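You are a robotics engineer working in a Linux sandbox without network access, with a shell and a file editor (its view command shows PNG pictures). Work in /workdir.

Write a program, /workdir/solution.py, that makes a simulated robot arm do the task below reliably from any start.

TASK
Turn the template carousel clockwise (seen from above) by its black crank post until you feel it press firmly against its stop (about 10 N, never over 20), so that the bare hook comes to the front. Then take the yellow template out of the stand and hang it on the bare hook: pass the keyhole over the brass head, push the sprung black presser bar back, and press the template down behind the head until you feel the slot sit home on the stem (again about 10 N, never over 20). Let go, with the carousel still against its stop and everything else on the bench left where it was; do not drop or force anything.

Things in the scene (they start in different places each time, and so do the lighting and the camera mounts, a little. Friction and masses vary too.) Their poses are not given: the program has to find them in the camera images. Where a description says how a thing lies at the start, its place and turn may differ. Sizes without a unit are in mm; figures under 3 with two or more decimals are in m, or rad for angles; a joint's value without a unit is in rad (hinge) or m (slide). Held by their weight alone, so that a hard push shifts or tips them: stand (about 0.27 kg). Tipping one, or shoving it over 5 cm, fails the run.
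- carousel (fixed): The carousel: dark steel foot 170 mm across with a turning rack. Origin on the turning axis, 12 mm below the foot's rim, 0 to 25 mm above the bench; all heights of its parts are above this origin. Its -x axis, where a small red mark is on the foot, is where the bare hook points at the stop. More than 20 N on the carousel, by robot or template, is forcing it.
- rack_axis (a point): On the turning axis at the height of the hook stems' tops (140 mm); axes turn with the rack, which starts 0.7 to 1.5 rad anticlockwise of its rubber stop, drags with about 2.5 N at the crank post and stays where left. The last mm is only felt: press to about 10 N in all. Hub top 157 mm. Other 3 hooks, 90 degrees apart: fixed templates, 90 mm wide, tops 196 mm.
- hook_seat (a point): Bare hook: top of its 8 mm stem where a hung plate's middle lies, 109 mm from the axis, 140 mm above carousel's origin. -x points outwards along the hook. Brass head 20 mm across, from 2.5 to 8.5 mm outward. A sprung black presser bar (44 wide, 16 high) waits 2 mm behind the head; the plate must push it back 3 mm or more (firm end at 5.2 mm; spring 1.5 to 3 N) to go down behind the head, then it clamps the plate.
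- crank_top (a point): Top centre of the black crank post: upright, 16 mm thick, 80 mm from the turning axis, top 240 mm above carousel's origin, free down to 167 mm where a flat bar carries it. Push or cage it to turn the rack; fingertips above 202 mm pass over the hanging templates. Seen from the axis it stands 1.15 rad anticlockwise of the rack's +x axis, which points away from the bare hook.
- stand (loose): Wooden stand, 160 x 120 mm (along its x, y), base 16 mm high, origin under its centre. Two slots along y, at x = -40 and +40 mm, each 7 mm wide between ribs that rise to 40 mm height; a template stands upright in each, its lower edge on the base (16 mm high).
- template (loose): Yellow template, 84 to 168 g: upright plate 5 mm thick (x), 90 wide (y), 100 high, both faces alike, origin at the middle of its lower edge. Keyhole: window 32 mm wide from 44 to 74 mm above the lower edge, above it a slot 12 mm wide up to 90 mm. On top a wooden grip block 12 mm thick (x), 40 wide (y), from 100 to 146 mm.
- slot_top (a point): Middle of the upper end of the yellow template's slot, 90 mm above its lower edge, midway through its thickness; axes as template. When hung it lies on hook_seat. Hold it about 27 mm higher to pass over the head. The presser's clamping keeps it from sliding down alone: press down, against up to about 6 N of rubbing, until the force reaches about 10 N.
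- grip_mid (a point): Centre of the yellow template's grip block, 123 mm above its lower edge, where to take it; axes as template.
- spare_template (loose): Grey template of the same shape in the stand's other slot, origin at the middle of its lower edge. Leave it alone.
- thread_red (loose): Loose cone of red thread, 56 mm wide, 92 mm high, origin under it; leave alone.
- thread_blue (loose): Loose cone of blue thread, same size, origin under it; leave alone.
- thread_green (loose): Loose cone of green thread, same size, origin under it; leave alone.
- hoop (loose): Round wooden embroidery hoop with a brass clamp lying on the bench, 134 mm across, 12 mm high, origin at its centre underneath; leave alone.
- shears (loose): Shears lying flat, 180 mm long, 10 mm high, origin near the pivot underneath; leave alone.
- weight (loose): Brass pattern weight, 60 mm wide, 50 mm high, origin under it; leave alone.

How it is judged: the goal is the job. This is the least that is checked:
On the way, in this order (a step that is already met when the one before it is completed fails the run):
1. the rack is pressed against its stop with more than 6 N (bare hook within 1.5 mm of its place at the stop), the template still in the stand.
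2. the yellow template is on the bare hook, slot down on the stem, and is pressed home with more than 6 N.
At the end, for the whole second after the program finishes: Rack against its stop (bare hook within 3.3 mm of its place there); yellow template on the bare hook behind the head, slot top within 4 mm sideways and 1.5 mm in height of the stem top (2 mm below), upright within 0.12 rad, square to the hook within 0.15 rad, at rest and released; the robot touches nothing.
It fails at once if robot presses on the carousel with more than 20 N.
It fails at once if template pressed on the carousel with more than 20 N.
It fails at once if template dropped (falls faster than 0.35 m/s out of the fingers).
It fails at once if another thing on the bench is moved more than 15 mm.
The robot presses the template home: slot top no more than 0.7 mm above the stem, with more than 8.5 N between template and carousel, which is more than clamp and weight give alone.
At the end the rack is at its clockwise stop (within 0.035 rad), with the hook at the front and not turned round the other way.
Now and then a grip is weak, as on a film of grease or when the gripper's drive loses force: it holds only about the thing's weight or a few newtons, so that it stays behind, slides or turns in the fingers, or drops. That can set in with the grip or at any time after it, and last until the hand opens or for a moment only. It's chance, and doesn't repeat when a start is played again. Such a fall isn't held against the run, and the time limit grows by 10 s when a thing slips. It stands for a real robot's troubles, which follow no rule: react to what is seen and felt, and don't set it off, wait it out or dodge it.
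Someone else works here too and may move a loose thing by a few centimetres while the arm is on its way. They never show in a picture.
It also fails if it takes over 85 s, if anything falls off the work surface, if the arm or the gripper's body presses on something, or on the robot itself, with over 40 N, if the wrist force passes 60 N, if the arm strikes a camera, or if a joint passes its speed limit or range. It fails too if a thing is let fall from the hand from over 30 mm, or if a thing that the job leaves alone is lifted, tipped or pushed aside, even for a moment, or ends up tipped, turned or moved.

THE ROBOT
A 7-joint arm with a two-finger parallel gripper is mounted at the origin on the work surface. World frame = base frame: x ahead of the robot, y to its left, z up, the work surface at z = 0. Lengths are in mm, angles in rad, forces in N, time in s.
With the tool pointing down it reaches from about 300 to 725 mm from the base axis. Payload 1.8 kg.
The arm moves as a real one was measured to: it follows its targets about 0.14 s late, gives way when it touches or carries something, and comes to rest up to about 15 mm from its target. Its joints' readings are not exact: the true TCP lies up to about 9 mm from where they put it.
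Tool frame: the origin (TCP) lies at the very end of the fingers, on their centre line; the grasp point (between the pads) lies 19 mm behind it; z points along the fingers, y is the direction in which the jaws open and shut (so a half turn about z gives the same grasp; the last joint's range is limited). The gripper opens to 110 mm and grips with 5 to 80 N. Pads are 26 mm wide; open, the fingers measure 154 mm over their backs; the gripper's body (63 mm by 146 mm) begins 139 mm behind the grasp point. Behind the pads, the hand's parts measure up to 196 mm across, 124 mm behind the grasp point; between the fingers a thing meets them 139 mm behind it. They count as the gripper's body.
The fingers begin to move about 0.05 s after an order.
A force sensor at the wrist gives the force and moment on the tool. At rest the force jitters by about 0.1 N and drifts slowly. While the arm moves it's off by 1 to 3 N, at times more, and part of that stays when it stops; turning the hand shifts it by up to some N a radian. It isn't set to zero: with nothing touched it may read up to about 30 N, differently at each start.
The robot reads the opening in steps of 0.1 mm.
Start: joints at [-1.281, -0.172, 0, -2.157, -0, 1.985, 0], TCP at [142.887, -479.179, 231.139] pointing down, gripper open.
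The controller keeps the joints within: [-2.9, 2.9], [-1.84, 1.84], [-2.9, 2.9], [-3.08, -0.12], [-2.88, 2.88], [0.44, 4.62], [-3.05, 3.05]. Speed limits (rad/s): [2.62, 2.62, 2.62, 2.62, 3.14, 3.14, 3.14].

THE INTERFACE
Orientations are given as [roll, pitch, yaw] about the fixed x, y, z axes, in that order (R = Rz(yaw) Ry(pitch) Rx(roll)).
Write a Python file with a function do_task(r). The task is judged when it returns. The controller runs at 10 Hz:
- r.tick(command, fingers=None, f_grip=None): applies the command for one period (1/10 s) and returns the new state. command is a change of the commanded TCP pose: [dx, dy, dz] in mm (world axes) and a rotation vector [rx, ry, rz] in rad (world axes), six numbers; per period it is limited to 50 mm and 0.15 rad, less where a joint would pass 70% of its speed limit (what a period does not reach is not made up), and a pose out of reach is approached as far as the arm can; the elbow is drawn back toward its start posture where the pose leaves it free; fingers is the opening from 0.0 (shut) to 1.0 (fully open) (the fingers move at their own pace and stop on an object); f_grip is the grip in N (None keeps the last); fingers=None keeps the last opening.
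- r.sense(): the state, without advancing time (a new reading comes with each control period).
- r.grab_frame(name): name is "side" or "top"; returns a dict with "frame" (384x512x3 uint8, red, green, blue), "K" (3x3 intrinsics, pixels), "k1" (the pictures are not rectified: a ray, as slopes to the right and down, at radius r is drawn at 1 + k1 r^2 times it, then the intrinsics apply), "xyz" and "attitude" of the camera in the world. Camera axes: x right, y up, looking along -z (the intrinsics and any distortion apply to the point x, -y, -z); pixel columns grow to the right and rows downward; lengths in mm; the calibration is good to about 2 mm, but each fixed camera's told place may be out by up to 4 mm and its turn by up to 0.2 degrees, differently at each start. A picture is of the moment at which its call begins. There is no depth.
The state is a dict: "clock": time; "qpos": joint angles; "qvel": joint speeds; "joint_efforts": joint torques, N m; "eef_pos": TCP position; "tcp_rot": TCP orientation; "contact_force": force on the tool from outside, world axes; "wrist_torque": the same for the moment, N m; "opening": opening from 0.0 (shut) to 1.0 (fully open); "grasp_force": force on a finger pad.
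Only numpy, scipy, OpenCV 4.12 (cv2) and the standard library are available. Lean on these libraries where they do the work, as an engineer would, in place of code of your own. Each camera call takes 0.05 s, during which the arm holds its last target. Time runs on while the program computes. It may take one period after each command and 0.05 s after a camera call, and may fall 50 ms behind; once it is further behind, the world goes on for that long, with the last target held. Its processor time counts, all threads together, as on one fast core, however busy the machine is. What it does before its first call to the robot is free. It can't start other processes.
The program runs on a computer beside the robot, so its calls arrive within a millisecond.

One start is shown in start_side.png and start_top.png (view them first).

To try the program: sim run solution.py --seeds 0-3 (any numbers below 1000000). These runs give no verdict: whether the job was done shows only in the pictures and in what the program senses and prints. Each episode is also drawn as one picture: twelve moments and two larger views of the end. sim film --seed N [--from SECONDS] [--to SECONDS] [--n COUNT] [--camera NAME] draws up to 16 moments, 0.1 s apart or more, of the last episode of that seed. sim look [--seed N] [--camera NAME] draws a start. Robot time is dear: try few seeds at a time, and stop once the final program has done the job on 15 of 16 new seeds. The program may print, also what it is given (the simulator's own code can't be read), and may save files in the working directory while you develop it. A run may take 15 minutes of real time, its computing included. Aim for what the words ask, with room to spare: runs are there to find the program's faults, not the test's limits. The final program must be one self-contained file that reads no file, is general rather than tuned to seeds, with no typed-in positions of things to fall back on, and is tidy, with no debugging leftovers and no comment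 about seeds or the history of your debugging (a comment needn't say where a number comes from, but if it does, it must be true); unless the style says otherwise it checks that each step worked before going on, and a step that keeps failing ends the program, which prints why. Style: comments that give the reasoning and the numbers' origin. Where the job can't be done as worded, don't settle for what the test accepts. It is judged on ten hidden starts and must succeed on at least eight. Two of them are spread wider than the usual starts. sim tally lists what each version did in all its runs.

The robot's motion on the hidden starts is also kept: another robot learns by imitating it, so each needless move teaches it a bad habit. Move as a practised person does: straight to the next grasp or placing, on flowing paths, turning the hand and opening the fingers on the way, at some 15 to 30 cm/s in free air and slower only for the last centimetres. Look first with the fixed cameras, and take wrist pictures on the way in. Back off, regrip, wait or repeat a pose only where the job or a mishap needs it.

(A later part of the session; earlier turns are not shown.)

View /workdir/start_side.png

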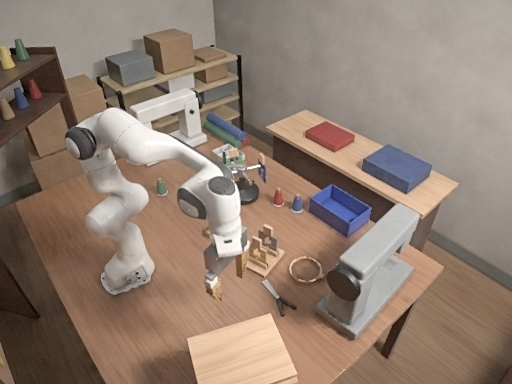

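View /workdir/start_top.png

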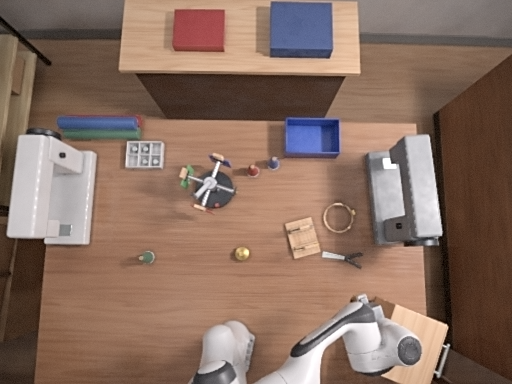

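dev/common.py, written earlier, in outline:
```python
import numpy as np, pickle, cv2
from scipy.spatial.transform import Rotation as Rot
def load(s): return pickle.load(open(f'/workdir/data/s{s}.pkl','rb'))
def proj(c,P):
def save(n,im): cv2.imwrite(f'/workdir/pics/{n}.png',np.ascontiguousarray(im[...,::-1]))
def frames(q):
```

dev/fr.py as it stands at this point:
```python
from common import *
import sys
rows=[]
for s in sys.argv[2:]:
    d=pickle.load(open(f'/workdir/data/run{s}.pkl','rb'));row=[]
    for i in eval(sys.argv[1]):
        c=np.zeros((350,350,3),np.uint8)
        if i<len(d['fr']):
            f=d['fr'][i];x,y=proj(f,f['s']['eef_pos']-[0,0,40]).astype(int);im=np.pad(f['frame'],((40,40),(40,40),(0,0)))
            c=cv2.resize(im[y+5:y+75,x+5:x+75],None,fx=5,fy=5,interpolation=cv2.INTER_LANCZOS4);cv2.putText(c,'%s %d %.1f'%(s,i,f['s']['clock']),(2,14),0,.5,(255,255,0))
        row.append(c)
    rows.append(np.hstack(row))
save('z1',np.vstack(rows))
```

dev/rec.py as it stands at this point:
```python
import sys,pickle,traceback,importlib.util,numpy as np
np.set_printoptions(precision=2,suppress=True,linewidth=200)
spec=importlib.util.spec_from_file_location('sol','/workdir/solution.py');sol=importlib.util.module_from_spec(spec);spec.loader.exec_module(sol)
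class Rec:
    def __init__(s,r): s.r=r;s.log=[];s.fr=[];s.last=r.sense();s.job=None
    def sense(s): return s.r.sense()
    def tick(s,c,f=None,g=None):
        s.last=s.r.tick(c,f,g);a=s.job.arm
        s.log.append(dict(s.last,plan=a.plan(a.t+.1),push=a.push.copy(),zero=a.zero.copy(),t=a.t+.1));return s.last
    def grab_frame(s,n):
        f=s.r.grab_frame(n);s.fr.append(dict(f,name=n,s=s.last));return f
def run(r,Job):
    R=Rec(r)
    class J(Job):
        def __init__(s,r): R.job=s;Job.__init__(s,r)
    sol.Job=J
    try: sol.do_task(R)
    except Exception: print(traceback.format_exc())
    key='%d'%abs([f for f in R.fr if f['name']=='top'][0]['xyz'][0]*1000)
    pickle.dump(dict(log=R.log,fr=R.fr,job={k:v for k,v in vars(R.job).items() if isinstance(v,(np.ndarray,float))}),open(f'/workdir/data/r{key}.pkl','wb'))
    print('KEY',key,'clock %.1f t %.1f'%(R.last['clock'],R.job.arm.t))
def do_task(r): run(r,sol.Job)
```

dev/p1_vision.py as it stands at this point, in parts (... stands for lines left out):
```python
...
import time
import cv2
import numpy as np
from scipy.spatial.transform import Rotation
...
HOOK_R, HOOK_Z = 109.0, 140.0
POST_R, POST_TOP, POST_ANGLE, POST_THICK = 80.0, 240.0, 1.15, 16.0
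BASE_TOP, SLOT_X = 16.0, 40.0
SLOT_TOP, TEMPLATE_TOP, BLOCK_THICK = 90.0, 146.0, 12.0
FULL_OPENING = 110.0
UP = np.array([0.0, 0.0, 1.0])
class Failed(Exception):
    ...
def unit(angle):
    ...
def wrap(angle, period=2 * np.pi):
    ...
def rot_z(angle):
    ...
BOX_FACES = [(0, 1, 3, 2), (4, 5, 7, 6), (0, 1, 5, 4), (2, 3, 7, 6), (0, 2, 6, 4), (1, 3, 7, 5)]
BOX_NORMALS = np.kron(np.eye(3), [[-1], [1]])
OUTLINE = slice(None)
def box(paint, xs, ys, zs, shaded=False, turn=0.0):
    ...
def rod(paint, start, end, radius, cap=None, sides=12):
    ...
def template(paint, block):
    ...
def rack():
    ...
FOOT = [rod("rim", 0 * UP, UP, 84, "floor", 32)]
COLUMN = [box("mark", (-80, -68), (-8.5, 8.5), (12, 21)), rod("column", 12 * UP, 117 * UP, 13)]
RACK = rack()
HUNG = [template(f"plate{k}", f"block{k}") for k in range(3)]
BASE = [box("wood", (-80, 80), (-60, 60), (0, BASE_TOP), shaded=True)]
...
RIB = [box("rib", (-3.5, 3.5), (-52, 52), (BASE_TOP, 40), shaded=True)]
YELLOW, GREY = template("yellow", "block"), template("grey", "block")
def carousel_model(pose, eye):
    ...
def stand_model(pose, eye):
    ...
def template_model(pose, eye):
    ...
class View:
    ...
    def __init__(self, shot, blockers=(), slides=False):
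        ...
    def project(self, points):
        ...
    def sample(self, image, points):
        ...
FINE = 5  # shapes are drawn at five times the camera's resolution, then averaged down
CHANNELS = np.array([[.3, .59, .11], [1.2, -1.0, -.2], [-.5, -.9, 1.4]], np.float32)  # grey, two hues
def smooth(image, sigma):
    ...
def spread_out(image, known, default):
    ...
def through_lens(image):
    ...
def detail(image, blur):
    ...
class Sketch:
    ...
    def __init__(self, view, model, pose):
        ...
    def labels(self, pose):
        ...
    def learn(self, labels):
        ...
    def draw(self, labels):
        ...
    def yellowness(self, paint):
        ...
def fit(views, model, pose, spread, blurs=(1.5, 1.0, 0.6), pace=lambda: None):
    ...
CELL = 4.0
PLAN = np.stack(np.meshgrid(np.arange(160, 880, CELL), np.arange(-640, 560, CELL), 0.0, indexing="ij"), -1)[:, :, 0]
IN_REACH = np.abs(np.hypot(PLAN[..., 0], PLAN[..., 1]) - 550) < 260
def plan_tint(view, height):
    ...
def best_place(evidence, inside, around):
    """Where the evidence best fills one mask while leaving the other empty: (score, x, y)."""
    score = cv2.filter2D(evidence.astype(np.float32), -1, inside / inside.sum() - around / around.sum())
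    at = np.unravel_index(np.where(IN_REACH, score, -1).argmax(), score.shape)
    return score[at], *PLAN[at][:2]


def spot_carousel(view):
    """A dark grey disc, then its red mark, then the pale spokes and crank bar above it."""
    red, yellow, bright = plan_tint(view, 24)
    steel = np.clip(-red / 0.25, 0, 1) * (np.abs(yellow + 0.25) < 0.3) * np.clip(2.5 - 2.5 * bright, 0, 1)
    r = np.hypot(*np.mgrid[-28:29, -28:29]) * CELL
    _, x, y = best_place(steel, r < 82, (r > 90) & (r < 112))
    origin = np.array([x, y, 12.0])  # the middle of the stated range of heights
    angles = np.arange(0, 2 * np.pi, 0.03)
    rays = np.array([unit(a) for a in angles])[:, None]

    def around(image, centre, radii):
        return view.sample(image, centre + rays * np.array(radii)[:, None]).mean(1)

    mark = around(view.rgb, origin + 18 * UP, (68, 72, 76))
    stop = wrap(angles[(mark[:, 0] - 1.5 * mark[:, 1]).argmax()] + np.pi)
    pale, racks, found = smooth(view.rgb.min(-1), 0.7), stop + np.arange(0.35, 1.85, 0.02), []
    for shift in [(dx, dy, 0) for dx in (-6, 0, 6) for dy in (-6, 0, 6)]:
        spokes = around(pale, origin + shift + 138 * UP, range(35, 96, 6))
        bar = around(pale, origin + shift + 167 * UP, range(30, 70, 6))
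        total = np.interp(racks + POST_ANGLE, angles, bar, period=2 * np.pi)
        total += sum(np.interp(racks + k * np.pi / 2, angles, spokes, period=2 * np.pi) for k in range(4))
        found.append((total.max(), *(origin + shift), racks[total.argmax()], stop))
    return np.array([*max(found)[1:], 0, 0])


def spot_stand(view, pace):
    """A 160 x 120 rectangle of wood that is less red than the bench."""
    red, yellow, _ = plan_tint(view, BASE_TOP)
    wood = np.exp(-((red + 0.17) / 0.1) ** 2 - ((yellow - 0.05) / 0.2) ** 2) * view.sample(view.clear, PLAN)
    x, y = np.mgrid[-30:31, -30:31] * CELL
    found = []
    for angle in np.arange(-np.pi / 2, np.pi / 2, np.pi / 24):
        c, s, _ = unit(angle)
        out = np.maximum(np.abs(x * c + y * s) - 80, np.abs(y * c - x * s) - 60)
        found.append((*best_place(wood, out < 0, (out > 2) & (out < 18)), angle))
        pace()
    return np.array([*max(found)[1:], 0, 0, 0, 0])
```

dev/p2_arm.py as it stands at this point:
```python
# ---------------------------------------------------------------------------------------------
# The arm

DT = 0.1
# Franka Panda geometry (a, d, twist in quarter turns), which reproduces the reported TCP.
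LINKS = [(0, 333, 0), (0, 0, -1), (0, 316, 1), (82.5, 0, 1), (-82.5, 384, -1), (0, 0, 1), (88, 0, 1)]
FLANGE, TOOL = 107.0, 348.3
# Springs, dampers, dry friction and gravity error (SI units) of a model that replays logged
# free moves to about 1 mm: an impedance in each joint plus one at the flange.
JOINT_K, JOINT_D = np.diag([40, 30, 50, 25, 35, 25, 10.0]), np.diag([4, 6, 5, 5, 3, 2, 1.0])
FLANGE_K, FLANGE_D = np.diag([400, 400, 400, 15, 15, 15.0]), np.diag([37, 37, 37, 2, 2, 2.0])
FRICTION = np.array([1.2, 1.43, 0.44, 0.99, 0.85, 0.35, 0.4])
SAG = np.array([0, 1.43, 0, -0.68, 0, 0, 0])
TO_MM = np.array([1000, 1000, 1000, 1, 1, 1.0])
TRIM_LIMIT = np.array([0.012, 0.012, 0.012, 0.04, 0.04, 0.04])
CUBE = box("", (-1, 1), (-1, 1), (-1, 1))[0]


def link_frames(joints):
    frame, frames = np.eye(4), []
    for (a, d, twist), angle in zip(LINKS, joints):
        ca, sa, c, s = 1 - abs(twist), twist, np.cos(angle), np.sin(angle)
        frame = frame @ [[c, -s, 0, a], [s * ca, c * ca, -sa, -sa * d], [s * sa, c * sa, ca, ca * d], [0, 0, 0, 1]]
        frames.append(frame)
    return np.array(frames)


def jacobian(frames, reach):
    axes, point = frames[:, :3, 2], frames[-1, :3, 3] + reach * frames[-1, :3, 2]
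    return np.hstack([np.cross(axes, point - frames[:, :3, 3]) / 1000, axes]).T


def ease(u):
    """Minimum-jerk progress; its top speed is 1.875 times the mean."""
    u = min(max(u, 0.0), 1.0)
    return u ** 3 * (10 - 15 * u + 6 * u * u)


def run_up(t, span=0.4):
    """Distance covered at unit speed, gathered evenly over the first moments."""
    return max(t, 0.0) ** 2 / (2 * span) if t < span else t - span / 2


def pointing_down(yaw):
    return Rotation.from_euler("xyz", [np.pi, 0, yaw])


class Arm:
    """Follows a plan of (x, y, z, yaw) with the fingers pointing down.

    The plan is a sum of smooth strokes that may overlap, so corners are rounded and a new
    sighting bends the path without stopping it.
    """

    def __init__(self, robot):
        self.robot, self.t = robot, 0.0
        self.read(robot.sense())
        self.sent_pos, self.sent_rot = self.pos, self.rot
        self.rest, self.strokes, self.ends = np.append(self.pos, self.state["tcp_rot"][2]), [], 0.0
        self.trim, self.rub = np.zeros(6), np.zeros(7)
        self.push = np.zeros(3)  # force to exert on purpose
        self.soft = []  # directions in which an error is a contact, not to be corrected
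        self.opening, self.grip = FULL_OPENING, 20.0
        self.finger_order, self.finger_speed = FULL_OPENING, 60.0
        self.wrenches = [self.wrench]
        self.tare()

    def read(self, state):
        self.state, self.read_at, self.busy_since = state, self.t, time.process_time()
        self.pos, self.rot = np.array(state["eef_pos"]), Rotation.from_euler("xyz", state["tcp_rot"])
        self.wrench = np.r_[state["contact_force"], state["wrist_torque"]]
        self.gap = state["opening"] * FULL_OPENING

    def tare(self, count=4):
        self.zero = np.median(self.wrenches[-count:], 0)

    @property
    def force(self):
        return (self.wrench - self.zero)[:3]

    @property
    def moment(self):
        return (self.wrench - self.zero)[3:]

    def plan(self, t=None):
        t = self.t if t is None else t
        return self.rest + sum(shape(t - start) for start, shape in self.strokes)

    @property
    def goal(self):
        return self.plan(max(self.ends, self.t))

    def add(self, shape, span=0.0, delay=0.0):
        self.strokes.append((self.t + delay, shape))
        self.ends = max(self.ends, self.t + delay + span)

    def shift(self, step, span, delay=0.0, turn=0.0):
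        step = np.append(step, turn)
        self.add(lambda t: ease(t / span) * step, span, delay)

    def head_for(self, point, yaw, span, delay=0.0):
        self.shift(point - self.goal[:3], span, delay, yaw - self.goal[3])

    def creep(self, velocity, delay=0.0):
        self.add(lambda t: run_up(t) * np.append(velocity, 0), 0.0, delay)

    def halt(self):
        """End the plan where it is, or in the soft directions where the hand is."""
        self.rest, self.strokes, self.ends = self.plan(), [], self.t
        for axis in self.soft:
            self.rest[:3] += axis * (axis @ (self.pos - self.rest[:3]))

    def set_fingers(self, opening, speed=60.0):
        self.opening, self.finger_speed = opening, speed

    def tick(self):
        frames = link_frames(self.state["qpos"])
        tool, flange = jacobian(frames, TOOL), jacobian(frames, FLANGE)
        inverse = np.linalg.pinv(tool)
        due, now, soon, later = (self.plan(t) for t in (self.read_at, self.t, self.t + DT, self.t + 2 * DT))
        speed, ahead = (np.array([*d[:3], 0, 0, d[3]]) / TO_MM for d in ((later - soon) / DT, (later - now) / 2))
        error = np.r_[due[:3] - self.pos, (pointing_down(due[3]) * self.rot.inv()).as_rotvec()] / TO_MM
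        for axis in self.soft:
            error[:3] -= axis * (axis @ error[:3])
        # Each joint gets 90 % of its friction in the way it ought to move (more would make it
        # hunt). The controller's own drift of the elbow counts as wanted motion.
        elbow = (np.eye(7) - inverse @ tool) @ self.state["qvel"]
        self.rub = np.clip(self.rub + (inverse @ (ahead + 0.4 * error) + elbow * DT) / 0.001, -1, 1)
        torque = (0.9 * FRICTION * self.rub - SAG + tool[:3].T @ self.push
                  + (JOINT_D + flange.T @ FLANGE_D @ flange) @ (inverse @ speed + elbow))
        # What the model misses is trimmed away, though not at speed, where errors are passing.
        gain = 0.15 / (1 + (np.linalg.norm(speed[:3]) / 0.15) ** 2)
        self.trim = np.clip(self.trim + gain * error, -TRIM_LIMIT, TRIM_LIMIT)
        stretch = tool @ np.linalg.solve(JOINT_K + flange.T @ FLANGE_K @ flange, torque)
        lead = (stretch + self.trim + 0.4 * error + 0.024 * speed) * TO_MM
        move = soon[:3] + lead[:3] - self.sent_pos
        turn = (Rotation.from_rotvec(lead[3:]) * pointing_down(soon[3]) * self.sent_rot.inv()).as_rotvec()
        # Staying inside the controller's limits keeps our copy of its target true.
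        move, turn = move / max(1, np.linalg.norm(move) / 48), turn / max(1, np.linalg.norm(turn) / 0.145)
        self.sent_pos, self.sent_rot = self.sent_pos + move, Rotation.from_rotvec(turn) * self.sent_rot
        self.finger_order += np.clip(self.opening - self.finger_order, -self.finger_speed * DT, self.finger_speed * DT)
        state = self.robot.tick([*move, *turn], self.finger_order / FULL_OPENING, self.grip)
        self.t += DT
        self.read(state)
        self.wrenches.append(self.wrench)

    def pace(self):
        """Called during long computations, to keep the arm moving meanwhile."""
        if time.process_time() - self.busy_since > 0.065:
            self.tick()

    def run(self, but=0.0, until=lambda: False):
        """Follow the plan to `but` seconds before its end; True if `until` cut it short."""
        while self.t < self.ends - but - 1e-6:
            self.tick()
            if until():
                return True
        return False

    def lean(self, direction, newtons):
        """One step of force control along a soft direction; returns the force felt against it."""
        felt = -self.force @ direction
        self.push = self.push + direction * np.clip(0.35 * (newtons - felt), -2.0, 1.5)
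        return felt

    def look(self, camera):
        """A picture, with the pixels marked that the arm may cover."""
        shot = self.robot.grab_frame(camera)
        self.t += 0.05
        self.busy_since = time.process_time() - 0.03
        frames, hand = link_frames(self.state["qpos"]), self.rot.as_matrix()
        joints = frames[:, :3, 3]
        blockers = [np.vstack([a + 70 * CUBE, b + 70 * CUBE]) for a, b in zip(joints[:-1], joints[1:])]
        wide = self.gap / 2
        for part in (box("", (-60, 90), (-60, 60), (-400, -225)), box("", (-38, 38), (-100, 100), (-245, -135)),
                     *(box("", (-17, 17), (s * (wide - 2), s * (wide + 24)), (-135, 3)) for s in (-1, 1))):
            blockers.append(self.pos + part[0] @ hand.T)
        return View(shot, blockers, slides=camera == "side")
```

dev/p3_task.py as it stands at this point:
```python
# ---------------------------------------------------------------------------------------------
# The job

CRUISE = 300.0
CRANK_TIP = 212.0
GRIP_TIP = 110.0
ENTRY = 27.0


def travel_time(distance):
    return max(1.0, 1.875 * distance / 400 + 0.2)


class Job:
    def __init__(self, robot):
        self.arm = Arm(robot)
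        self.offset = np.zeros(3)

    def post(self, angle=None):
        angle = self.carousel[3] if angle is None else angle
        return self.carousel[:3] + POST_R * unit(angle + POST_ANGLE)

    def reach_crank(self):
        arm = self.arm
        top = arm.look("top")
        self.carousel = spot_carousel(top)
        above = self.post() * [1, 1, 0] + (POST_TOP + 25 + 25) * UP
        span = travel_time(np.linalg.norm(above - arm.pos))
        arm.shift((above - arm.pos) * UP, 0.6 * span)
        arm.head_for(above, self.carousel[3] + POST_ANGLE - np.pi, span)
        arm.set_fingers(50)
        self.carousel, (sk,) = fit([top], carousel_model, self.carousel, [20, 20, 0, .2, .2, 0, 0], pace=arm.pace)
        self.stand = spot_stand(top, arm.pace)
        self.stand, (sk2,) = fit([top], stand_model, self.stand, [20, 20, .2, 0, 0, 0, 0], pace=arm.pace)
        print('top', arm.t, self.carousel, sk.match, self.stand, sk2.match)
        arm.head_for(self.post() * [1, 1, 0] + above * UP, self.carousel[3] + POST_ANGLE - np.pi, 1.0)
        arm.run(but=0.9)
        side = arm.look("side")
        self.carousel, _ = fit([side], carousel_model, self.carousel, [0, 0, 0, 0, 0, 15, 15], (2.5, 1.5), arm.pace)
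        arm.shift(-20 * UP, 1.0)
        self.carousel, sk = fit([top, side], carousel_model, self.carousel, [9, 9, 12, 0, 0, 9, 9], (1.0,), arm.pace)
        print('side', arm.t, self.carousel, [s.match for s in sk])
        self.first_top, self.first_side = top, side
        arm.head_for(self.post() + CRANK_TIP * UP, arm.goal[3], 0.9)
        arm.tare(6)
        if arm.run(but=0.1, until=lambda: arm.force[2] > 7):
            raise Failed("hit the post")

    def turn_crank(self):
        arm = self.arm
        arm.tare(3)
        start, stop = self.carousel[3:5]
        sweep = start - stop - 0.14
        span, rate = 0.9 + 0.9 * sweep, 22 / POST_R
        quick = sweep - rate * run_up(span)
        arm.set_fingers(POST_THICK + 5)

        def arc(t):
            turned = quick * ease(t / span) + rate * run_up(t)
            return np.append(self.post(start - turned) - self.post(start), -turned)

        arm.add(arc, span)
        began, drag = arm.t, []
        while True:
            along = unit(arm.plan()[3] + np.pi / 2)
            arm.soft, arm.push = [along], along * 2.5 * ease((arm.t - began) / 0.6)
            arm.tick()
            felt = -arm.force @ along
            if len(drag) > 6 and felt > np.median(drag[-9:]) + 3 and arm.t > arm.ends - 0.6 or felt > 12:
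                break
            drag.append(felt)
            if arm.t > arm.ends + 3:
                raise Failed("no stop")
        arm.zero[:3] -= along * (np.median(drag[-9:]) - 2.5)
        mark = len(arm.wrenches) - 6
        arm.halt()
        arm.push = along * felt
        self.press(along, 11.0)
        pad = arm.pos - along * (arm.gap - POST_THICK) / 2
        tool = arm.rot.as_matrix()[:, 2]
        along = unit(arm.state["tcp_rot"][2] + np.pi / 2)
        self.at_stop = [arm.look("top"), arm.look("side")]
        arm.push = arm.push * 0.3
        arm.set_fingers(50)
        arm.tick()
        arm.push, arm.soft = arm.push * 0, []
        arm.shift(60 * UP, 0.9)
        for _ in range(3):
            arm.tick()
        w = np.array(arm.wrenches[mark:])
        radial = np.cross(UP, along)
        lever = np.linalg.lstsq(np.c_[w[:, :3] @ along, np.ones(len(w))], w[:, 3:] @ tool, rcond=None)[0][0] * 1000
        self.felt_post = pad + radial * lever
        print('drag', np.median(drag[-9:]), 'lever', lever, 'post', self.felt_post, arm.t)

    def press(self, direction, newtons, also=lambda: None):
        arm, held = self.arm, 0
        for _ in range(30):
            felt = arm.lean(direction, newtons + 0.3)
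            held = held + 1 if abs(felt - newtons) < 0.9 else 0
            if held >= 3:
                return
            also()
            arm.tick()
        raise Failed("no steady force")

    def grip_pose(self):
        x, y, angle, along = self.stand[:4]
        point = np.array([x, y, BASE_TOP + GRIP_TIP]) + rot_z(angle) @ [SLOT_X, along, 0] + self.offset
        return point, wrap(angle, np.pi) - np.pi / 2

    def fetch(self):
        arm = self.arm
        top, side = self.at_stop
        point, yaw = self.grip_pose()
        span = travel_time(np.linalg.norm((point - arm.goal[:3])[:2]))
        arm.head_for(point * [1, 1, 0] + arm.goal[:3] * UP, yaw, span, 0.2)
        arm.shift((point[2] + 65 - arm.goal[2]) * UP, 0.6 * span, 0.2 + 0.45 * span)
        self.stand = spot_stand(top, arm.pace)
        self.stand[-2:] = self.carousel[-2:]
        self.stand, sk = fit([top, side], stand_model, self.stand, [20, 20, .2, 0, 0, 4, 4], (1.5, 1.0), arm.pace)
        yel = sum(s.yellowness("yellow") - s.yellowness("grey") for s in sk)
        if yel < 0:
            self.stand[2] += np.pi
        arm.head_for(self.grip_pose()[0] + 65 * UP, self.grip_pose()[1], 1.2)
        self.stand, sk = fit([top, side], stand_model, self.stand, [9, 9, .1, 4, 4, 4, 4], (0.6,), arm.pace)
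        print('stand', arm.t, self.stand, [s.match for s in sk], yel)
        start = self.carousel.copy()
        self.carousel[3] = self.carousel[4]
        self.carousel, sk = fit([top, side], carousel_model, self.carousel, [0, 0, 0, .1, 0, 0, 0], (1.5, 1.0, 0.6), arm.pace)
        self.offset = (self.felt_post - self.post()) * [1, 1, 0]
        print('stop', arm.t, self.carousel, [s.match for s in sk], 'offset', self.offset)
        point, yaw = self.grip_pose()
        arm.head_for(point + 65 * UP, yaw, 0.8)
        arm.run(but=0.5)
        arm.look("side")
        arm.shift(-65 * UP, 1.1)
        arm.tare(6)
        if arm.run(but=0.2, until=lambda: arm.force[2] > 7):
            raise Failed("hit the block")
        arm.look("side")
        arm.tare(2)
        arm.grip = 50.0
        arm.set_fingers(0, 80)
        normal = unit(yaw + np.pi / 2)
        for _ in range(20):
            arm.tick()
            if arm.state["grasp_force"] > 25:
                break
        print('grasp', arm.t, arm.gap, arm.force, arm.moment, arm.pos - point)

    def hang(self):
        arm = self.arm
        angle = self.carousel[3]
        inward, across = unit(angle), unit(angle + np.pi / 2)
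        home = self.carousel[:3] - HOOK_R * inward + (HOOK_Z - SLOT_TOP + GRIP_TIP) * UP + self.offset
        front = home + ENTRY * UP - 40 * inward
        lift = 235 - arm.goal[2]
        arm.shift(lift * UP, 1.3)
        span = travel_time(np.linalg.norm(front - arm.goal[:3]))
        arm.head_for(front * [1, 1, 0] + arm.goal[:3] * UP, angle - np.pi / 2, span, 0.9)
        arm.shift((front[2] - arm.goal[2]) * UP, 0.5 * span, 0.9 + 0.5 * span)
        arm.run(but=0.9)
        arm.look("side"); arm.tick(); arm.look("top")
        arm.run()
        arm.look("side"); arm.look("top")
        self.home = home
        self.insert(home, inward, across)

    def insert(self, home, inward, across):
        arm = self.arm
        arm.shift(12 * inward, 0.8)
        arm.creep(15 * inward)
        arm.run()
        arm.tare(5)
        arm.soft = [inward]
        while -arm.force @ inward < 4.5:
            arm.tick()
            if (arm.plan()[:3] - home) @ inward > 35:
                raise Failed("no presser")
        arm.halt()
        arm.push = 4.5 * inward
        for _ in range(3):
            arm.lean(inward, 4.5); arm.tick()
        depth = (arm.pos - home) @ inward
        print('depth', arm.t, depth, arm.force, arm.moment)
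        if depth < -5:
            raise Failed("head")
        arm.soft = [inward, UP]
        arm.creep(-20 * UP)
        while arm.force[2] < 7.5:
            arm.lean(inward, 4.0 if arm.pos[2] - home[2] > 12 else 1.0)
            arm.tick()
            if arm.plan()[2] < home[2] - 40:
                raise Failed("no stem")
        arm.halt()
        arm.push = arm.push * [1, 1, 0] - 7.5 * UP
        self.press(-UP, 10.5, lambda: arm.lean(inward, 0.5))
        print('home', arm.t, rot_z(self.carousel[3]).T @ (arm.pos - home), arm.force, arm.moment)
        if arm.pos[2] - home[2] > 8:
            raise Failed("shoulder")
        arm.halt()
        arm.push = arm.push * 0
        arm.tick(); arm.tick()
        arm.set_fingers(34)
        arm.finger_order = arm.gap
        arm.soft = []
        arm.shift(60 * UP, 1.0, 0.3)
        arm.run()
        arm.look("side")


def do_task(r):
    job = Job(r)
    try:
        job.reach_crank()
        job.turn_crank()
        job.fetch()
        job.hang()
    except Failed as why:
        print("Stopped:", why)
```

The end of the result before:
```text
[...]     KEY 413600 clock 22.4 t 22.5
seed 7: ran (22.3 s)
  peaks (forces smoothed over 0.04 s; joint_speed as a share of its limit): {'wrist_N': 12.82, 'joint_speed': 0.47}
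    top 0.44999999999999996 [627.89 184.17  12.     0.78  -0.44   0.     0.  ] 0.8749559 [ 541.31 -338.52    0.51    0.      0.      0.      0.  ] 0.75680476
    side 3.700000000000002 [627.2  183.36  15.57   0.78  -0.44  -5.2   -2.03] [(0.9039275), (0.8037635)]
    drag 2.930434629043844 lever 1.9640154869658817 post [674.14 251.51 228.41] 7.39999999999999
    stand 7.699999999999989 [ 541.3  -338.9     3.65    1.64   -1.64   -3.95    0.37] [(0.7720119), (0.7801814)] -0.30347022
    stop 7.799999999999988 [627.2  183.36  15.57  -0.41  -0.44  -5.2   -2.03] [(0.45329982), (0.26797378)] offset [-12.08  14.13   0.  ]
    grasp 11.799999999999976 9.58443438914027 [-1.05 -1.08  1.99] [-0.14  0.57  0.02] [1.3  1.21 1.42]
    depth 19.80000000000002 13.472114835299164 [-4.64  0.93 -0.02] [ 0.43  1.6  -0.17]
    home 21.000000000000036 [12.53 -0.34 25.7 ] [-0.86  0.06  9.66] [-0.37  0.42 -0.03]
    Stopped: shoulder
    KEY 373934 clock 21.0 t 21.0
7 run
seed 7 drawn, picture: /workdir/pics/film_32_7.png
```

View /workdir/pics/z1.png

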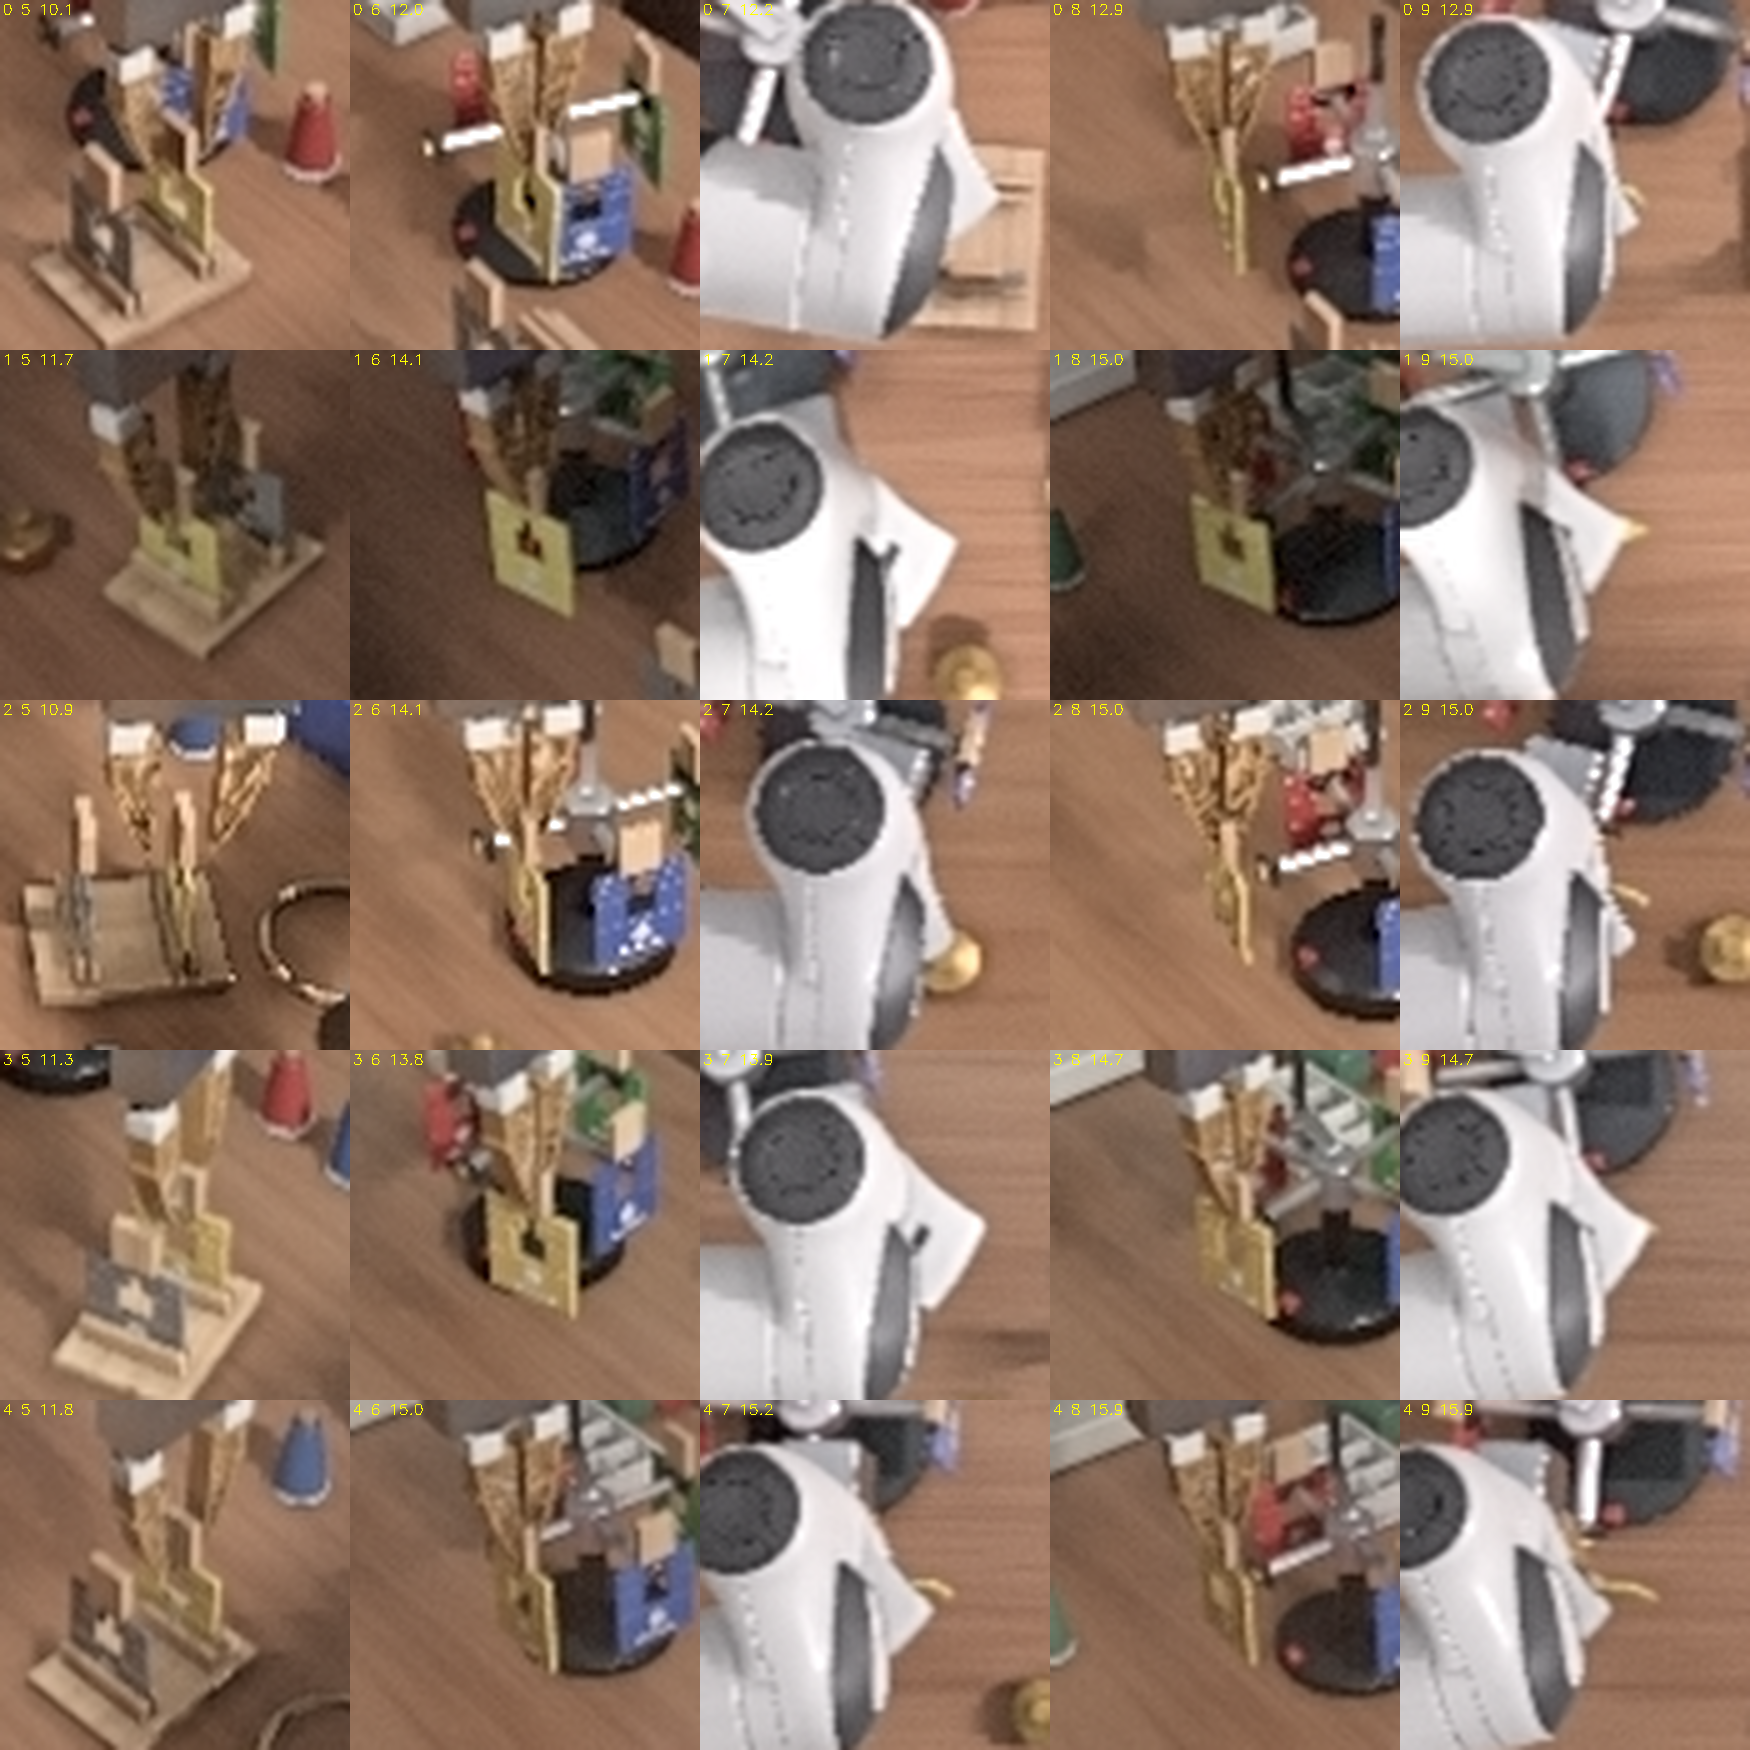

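```bash
cd /workdir/dev; cat > ins.py <<'E'
from common import *
import sys
S=[]
for s in sys.argv[1:]:
    d=pickle.load(open(f'/workdir/data/run{s}.pkl','rb'));J=d['job'];R=Rot.from_euler('z',J['carousel'][3]).as_matrix()
    L=[l for l in d['log'] if l['clock']>10 and np.linalg.norm(l['eef_pos']-J['home'])<45];g=lambda k:np.array([l[k] for l in L]);t=g('clock')
    S+=[(f'{s} pos',t,(g('eef_pos')-J['home'])@R),('F',t,np.c_[(g('contact_force')-g('zero')[:,:3])@R,(g('wrist_torque')-g('zero')[:,3:])[:,2]*50])]
plot('p',S,h=230,w=1200)
E
python3 ins.py 0 1 4 5; python3 fr.py "[-1]" 0 1 2 3 4 5 6 7; python3 -c "
import cv2,numpy as np
a=cv2.imread('../pics/z1.png');cv2.imwrite('../pics/z1.png',np.vstack([np.hstack(np.split(x,4)) for x in np.split(a,2)]))"
```

View /workdir/pics/p.png

View /workdir/pics/z1.png

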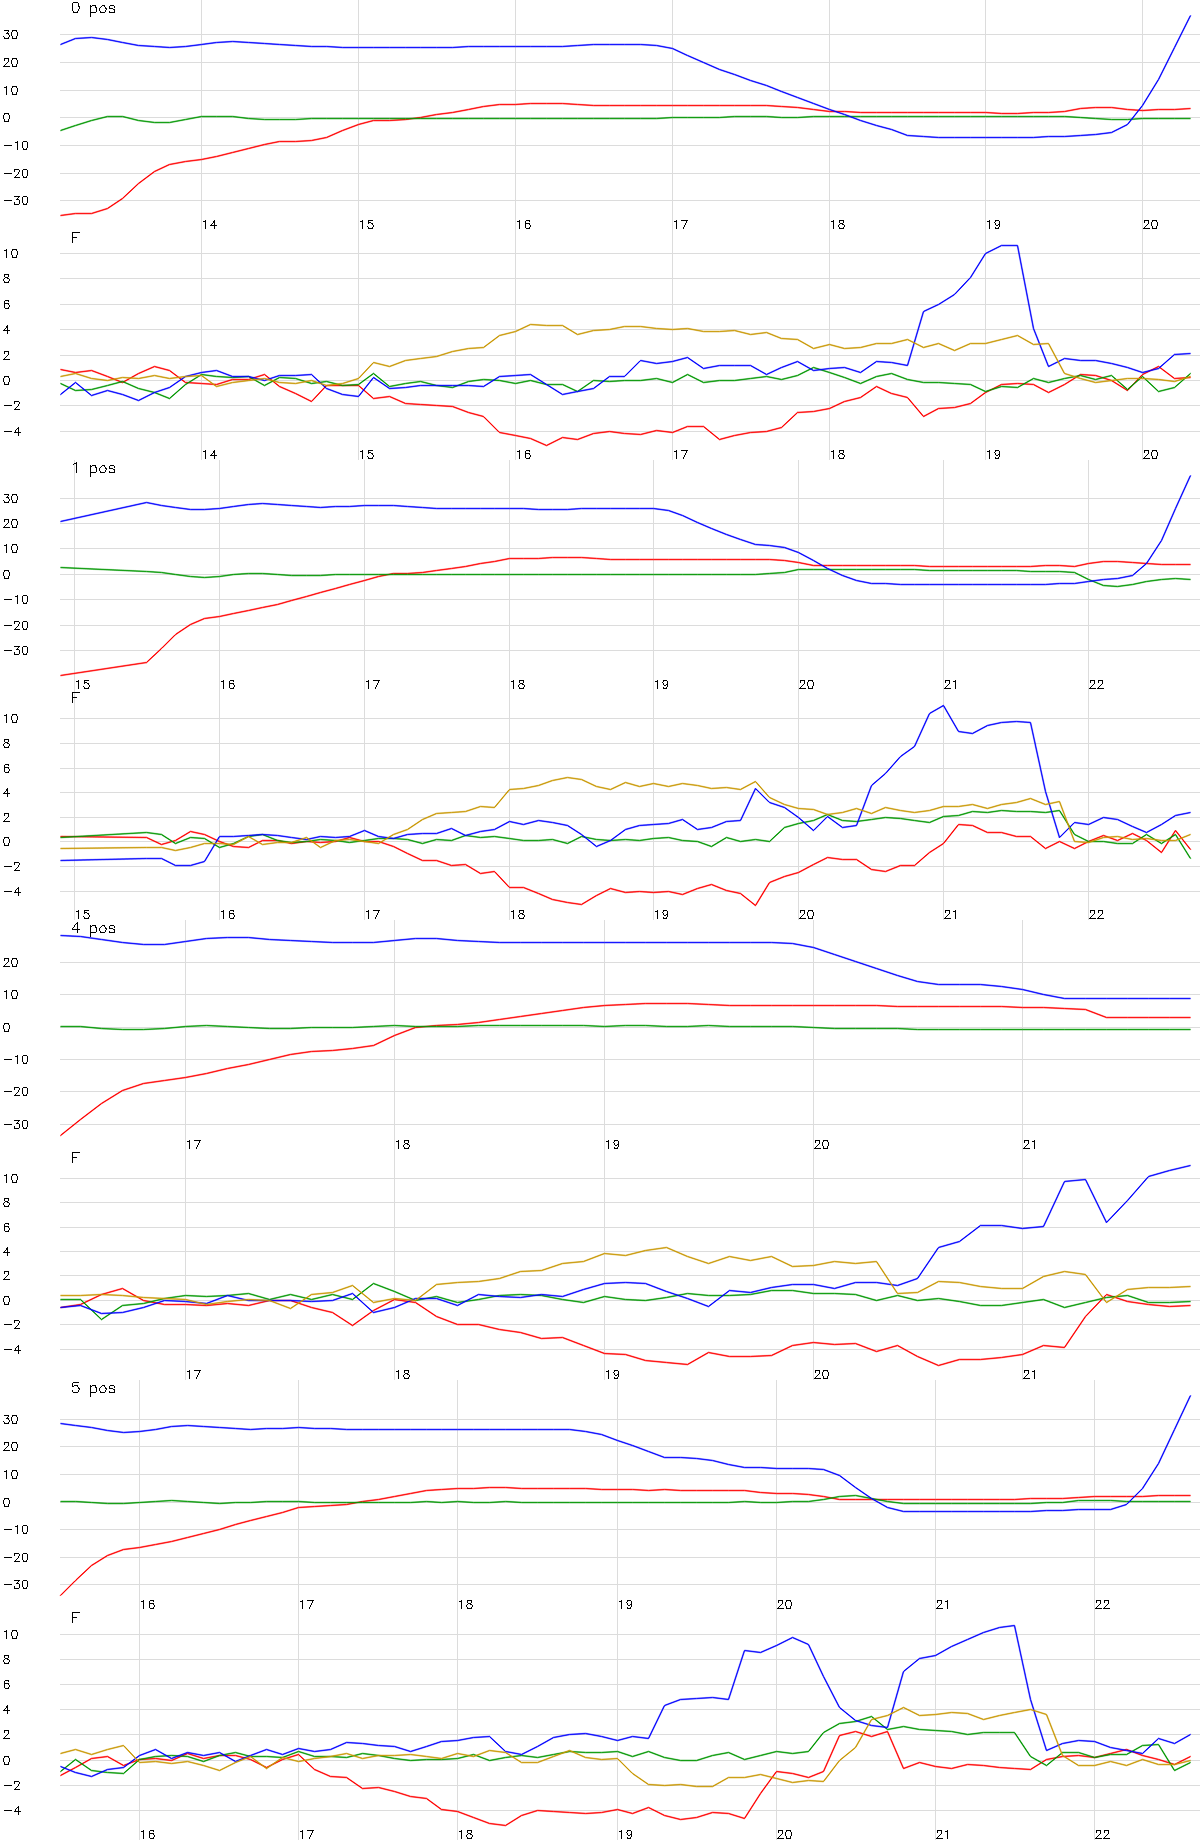

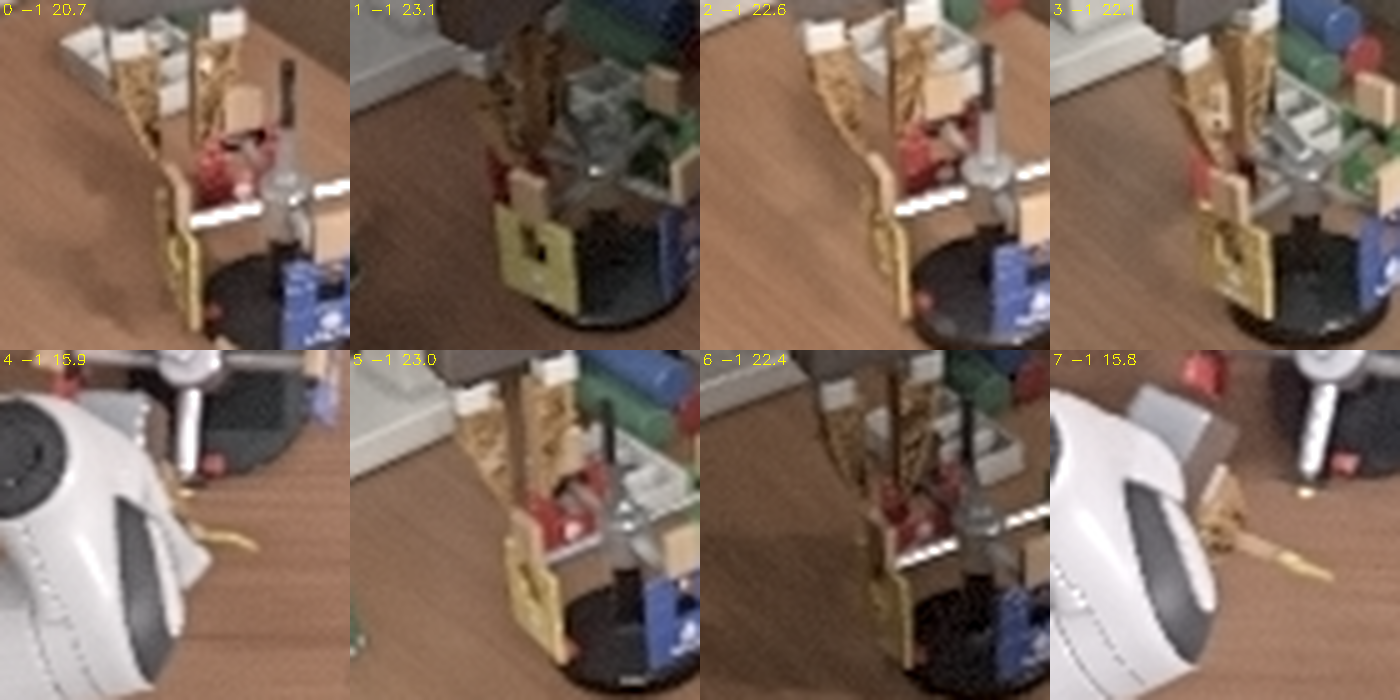

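```bash
cd /workdir/dev; python3 - <<'E'
t=open('p1_vision.py').read()
a=t.index('def spot_carousel');b=t.index('def spot_stand')
t=t[:a]+'''ANGLES = np.arange(-np.pi, np.pi, 0.02)
RAYS = np.array([unit(a) for a in ANGLES])[:, None]


def around(view, image, centre, radii):
    """An image's mean along each ray from a centre, between the given radii."""
    return view.sample(image, centre + RAYS * np.array(radii)[:, None]).mean(1)


def spot_carousel(view):
    """A dark grey disc, then the four pale spokes and the crank bar above it."""
    red, yellow, bright = plan_tint(view, 24)
    steel = np.clip(-red / 0.25, 0, 1) * (np.abs(yellow + 0.25) < 0.3) * np.clip(2.5 - 2.5 * bright, 0, 1)
    r = np.hypot(*np.mgrid[-28:29, -28:29]) * CELL
    _, x, y = best_place(steel, r < 82, (r > 90) & (r < 112))
    pale, found = smooth(view.rgb.min(-1), 0.7), []
    for origin in [np.array([x + dx, y + dy, 12.0]) for dx in (-6, 0, 6) for dy in (-6, 0, 6)]:  # mid height
        spokes = around(view, pale, origin + 138 * UP, range(35, 96, 6))
        bar = around(view, pale, origin + 167 * UP, range(30, 70, 6))
        total = np.interp(ANGLES + POST_ANGLE, ANGLES, bar, period=2 * np.pi)
        total += sum(np.interp(ANGLES + k * np.pi / 2, ANGLES, spokes, period=2 * np.pi) for k in range(4))
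        found.append((total.max(), *origin, ANGLES[total.argmax()]))
    _, *origin, angle = max(found)
    return np.array([*origin, angle, angle - 1.1, 0, 0])  # 1.1: the middle of the stated turn


def spot_stop(view, pose):
    """The rack's angle at its stop, from the red mark on the foot.

    Only red between dark flanks on the foot's own disc counts, as a red template hangs close by.
    """
    red = around(view, view.rgb[..., 0] - 1.3 * view.rgb[..., 1], pose[:3] + 20 * UP, (69, 72, 75))
    turns = np.arange(0.4, 1.8, 0.01)
    left, mid, right = (np.interp(pose[3] - turns + np.pi + side, ANGLES, red, period=2 * np.pi)
                        for side in (-0.22, 0, 0.22))
    return pose[3] - turns[(mid - (left + right) / 2).argmax()]


'''+t[b:]
open('p1_vision.py','w').write(t)
t=open('p2_arm.py').read()
a=t.index('def ease');b=t.index('def run_up')
t=t[:a]+'''def ease(t, span):
    """Progress from 0 to 1: speed rises and falls as a half cosine, and is steady in between."""
    ramp = min(RAMP, span / 2)

    def rise(u):
        return 0.0 if u < 0 else u - ramp / 2 if u > ramp else (u - ramp / np.pi * np.sin(np.pi * u / ramp)) / 2

    return (rise(t) - rise(t - span + ramp)) / (span - ramp)


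def travel_time(step):
    return max(1.0, np.linalg.norm(step) / CRUISE + RAMP)


'''+t[b:]
t=t.replace("ease(t / span)","ease(t, span)").replace("DT = 0.1\n","DT = 0.1\nCRUISE, RAMP = 280.0, 0.7  # speed in free air, and the time taken to reach it\n")
open('p2_arm.py','w').write(t)
t=open('p3_task.py').read()
a=t.index('def travel_time');b=t.index('class Job')
t=t[:a]+t[b:]
t=t.replace("CRUISE = 300.0\n","").replace("ease(t / span)","ease(t, span)").replace("ease((arm.t - began) / 0.6)","ease(arm.t - began, 0.6)")
t=t.replace("[20, 20, 0, .2, .2, 0, 0], pace=arm.pace)\n","[20, 20, 0, .2, 0, 0, 0], pace=arm.pace)\n        self.carousel[4] = spot_stop(top, self.carousel)\n")
a=t.index("        lift = 235");b=t.index("        self.home = home")
t=t[:a]+'''        arm.shift((282 - arm.goal[2]) * UP, 1.3)
        way = (front - arm.goal[:3]) * [1, 1, 0]
        span = travel_time(way)
        outward = min(way @ inward, 0) * inward
        arm.shift(outward, max(0.6 * span, 1.2), 0.6, angle - np.pi / 2 - arm.goal[3])
        arm.shift(way - outward, span, 0.6)
        arm.shift((front[2] - arm.goal[2]) * UP, 1.0, span - 0.1)
        for _ in range(6): arm.tick()
        while arm.t < arm.ends:
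            arm.look("side")
            for _ in range(4): arm.tick()
        arm.look("side"); arm.look("top")
'''+t[b:]
open('p3_task.py','w').write(t)
E
cat > probe.py <<'E'
import sys;sys.path.insert(0,'/workdir/dev')
from rec import *
UP=sol.UP
class P(sol.Job):
    def insert(self,home,inward,across):
        arm=self.arm
        arm.shift(12*inward,.8);arm.creep(15*inward);arm.run();arm.tare(5);arm.soft=[inward]
        while -arm.force@inward<4.5: arm.tick()
        arm.halt();arm.push=4.5*inward
        for _ in range(3): arm.lean(inward,4.);arm.tick()
        depth=(arm.pos-home)@inward;print('depth',depth,arm.force,arm.moment)
        if depth<-4: raise sol.Failed('head')
        arm.soft=[inward,across];arm.creep(12*across)
        while -arm.force@across<5: arm.lean(inward,3.5);arm.tick()
        lat=(arm.pos-home)@across-12;arm.halt();arm.soft=[inward];arm.shift(-12.5*across,1.)
        arm.run(until=lambda:arm.lean(inward,3.)>99)
        arm.soft=[inward,UP];arm.creep(-20*UP)
        while arm.force[2]<8: arm.lean(inward,3.8);arm.tick()
        arm.halt();arm.push=arm.push*[1,1,0]-8*UP
        self.press(-UP,10.5,lambda:arm.lean(inward,.5))
        self.truth=np.array([(arm.pos-home)@inward,lat,arm.pos[2]-home[2]]);print('TRUTH',self.truth,arm.force)
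def do_task(r): run(r,P)
E
cat > ts.py <<'E'
from common import *
from p1_vision import *
for sd in range(12):
    v=View(load(sd)['top'][0]);c=spot_carousel(v);c,_=fit([v],carousel_model,c,[20,20,0,.2,0,0,0]);print(sd,c[3].round(2),spot_stop(v,c).round(2))
E
python3 ts.py
```

```text
0 1.05 -0.48
1 1.22 0.25
2 0.93 -0.7
3 1.23 -0.49
4 0.96 -0.83
5 0.61 -1.17
6 1.41 -0.23
7 0.78 -1.01
8 1.28 -0.38
9 1.44 -0.15
10 0.9 -0.84
11 0.54 -1.16
```

```bash
cd /workdir/dev; python3 - <<'E'
t=open('p1_vision.py').read()
t=t.replace("view.rgb[..., 0] - 1.3 * view.rgb[..., 1], pose","np.maximum(view.rgb[..., 0] - 1.15 * view.rgb[..., 1], 0), pose")
t=t.replace("Only red between dark flanks on the foot's own disc counts, as a red template hangs close by.","Only a narrow red spot well inside the rim counts, as a red template hangs close by.")
open('p1_vision.py','w').write(t)
E
python3 ts.py
```

```text
0 1.05 -0.31
1 1.22 0.25
2 0.93 -0.26
3 1.23 0.18
4 0.96 -0.04
5 0.61 -0.16
6 1.41 -0.11
7 0.78 -0.18
8 1.28 -0.14
9 1.44 0.14
10 0.9 -0.22
11 0.54 -0.28
```

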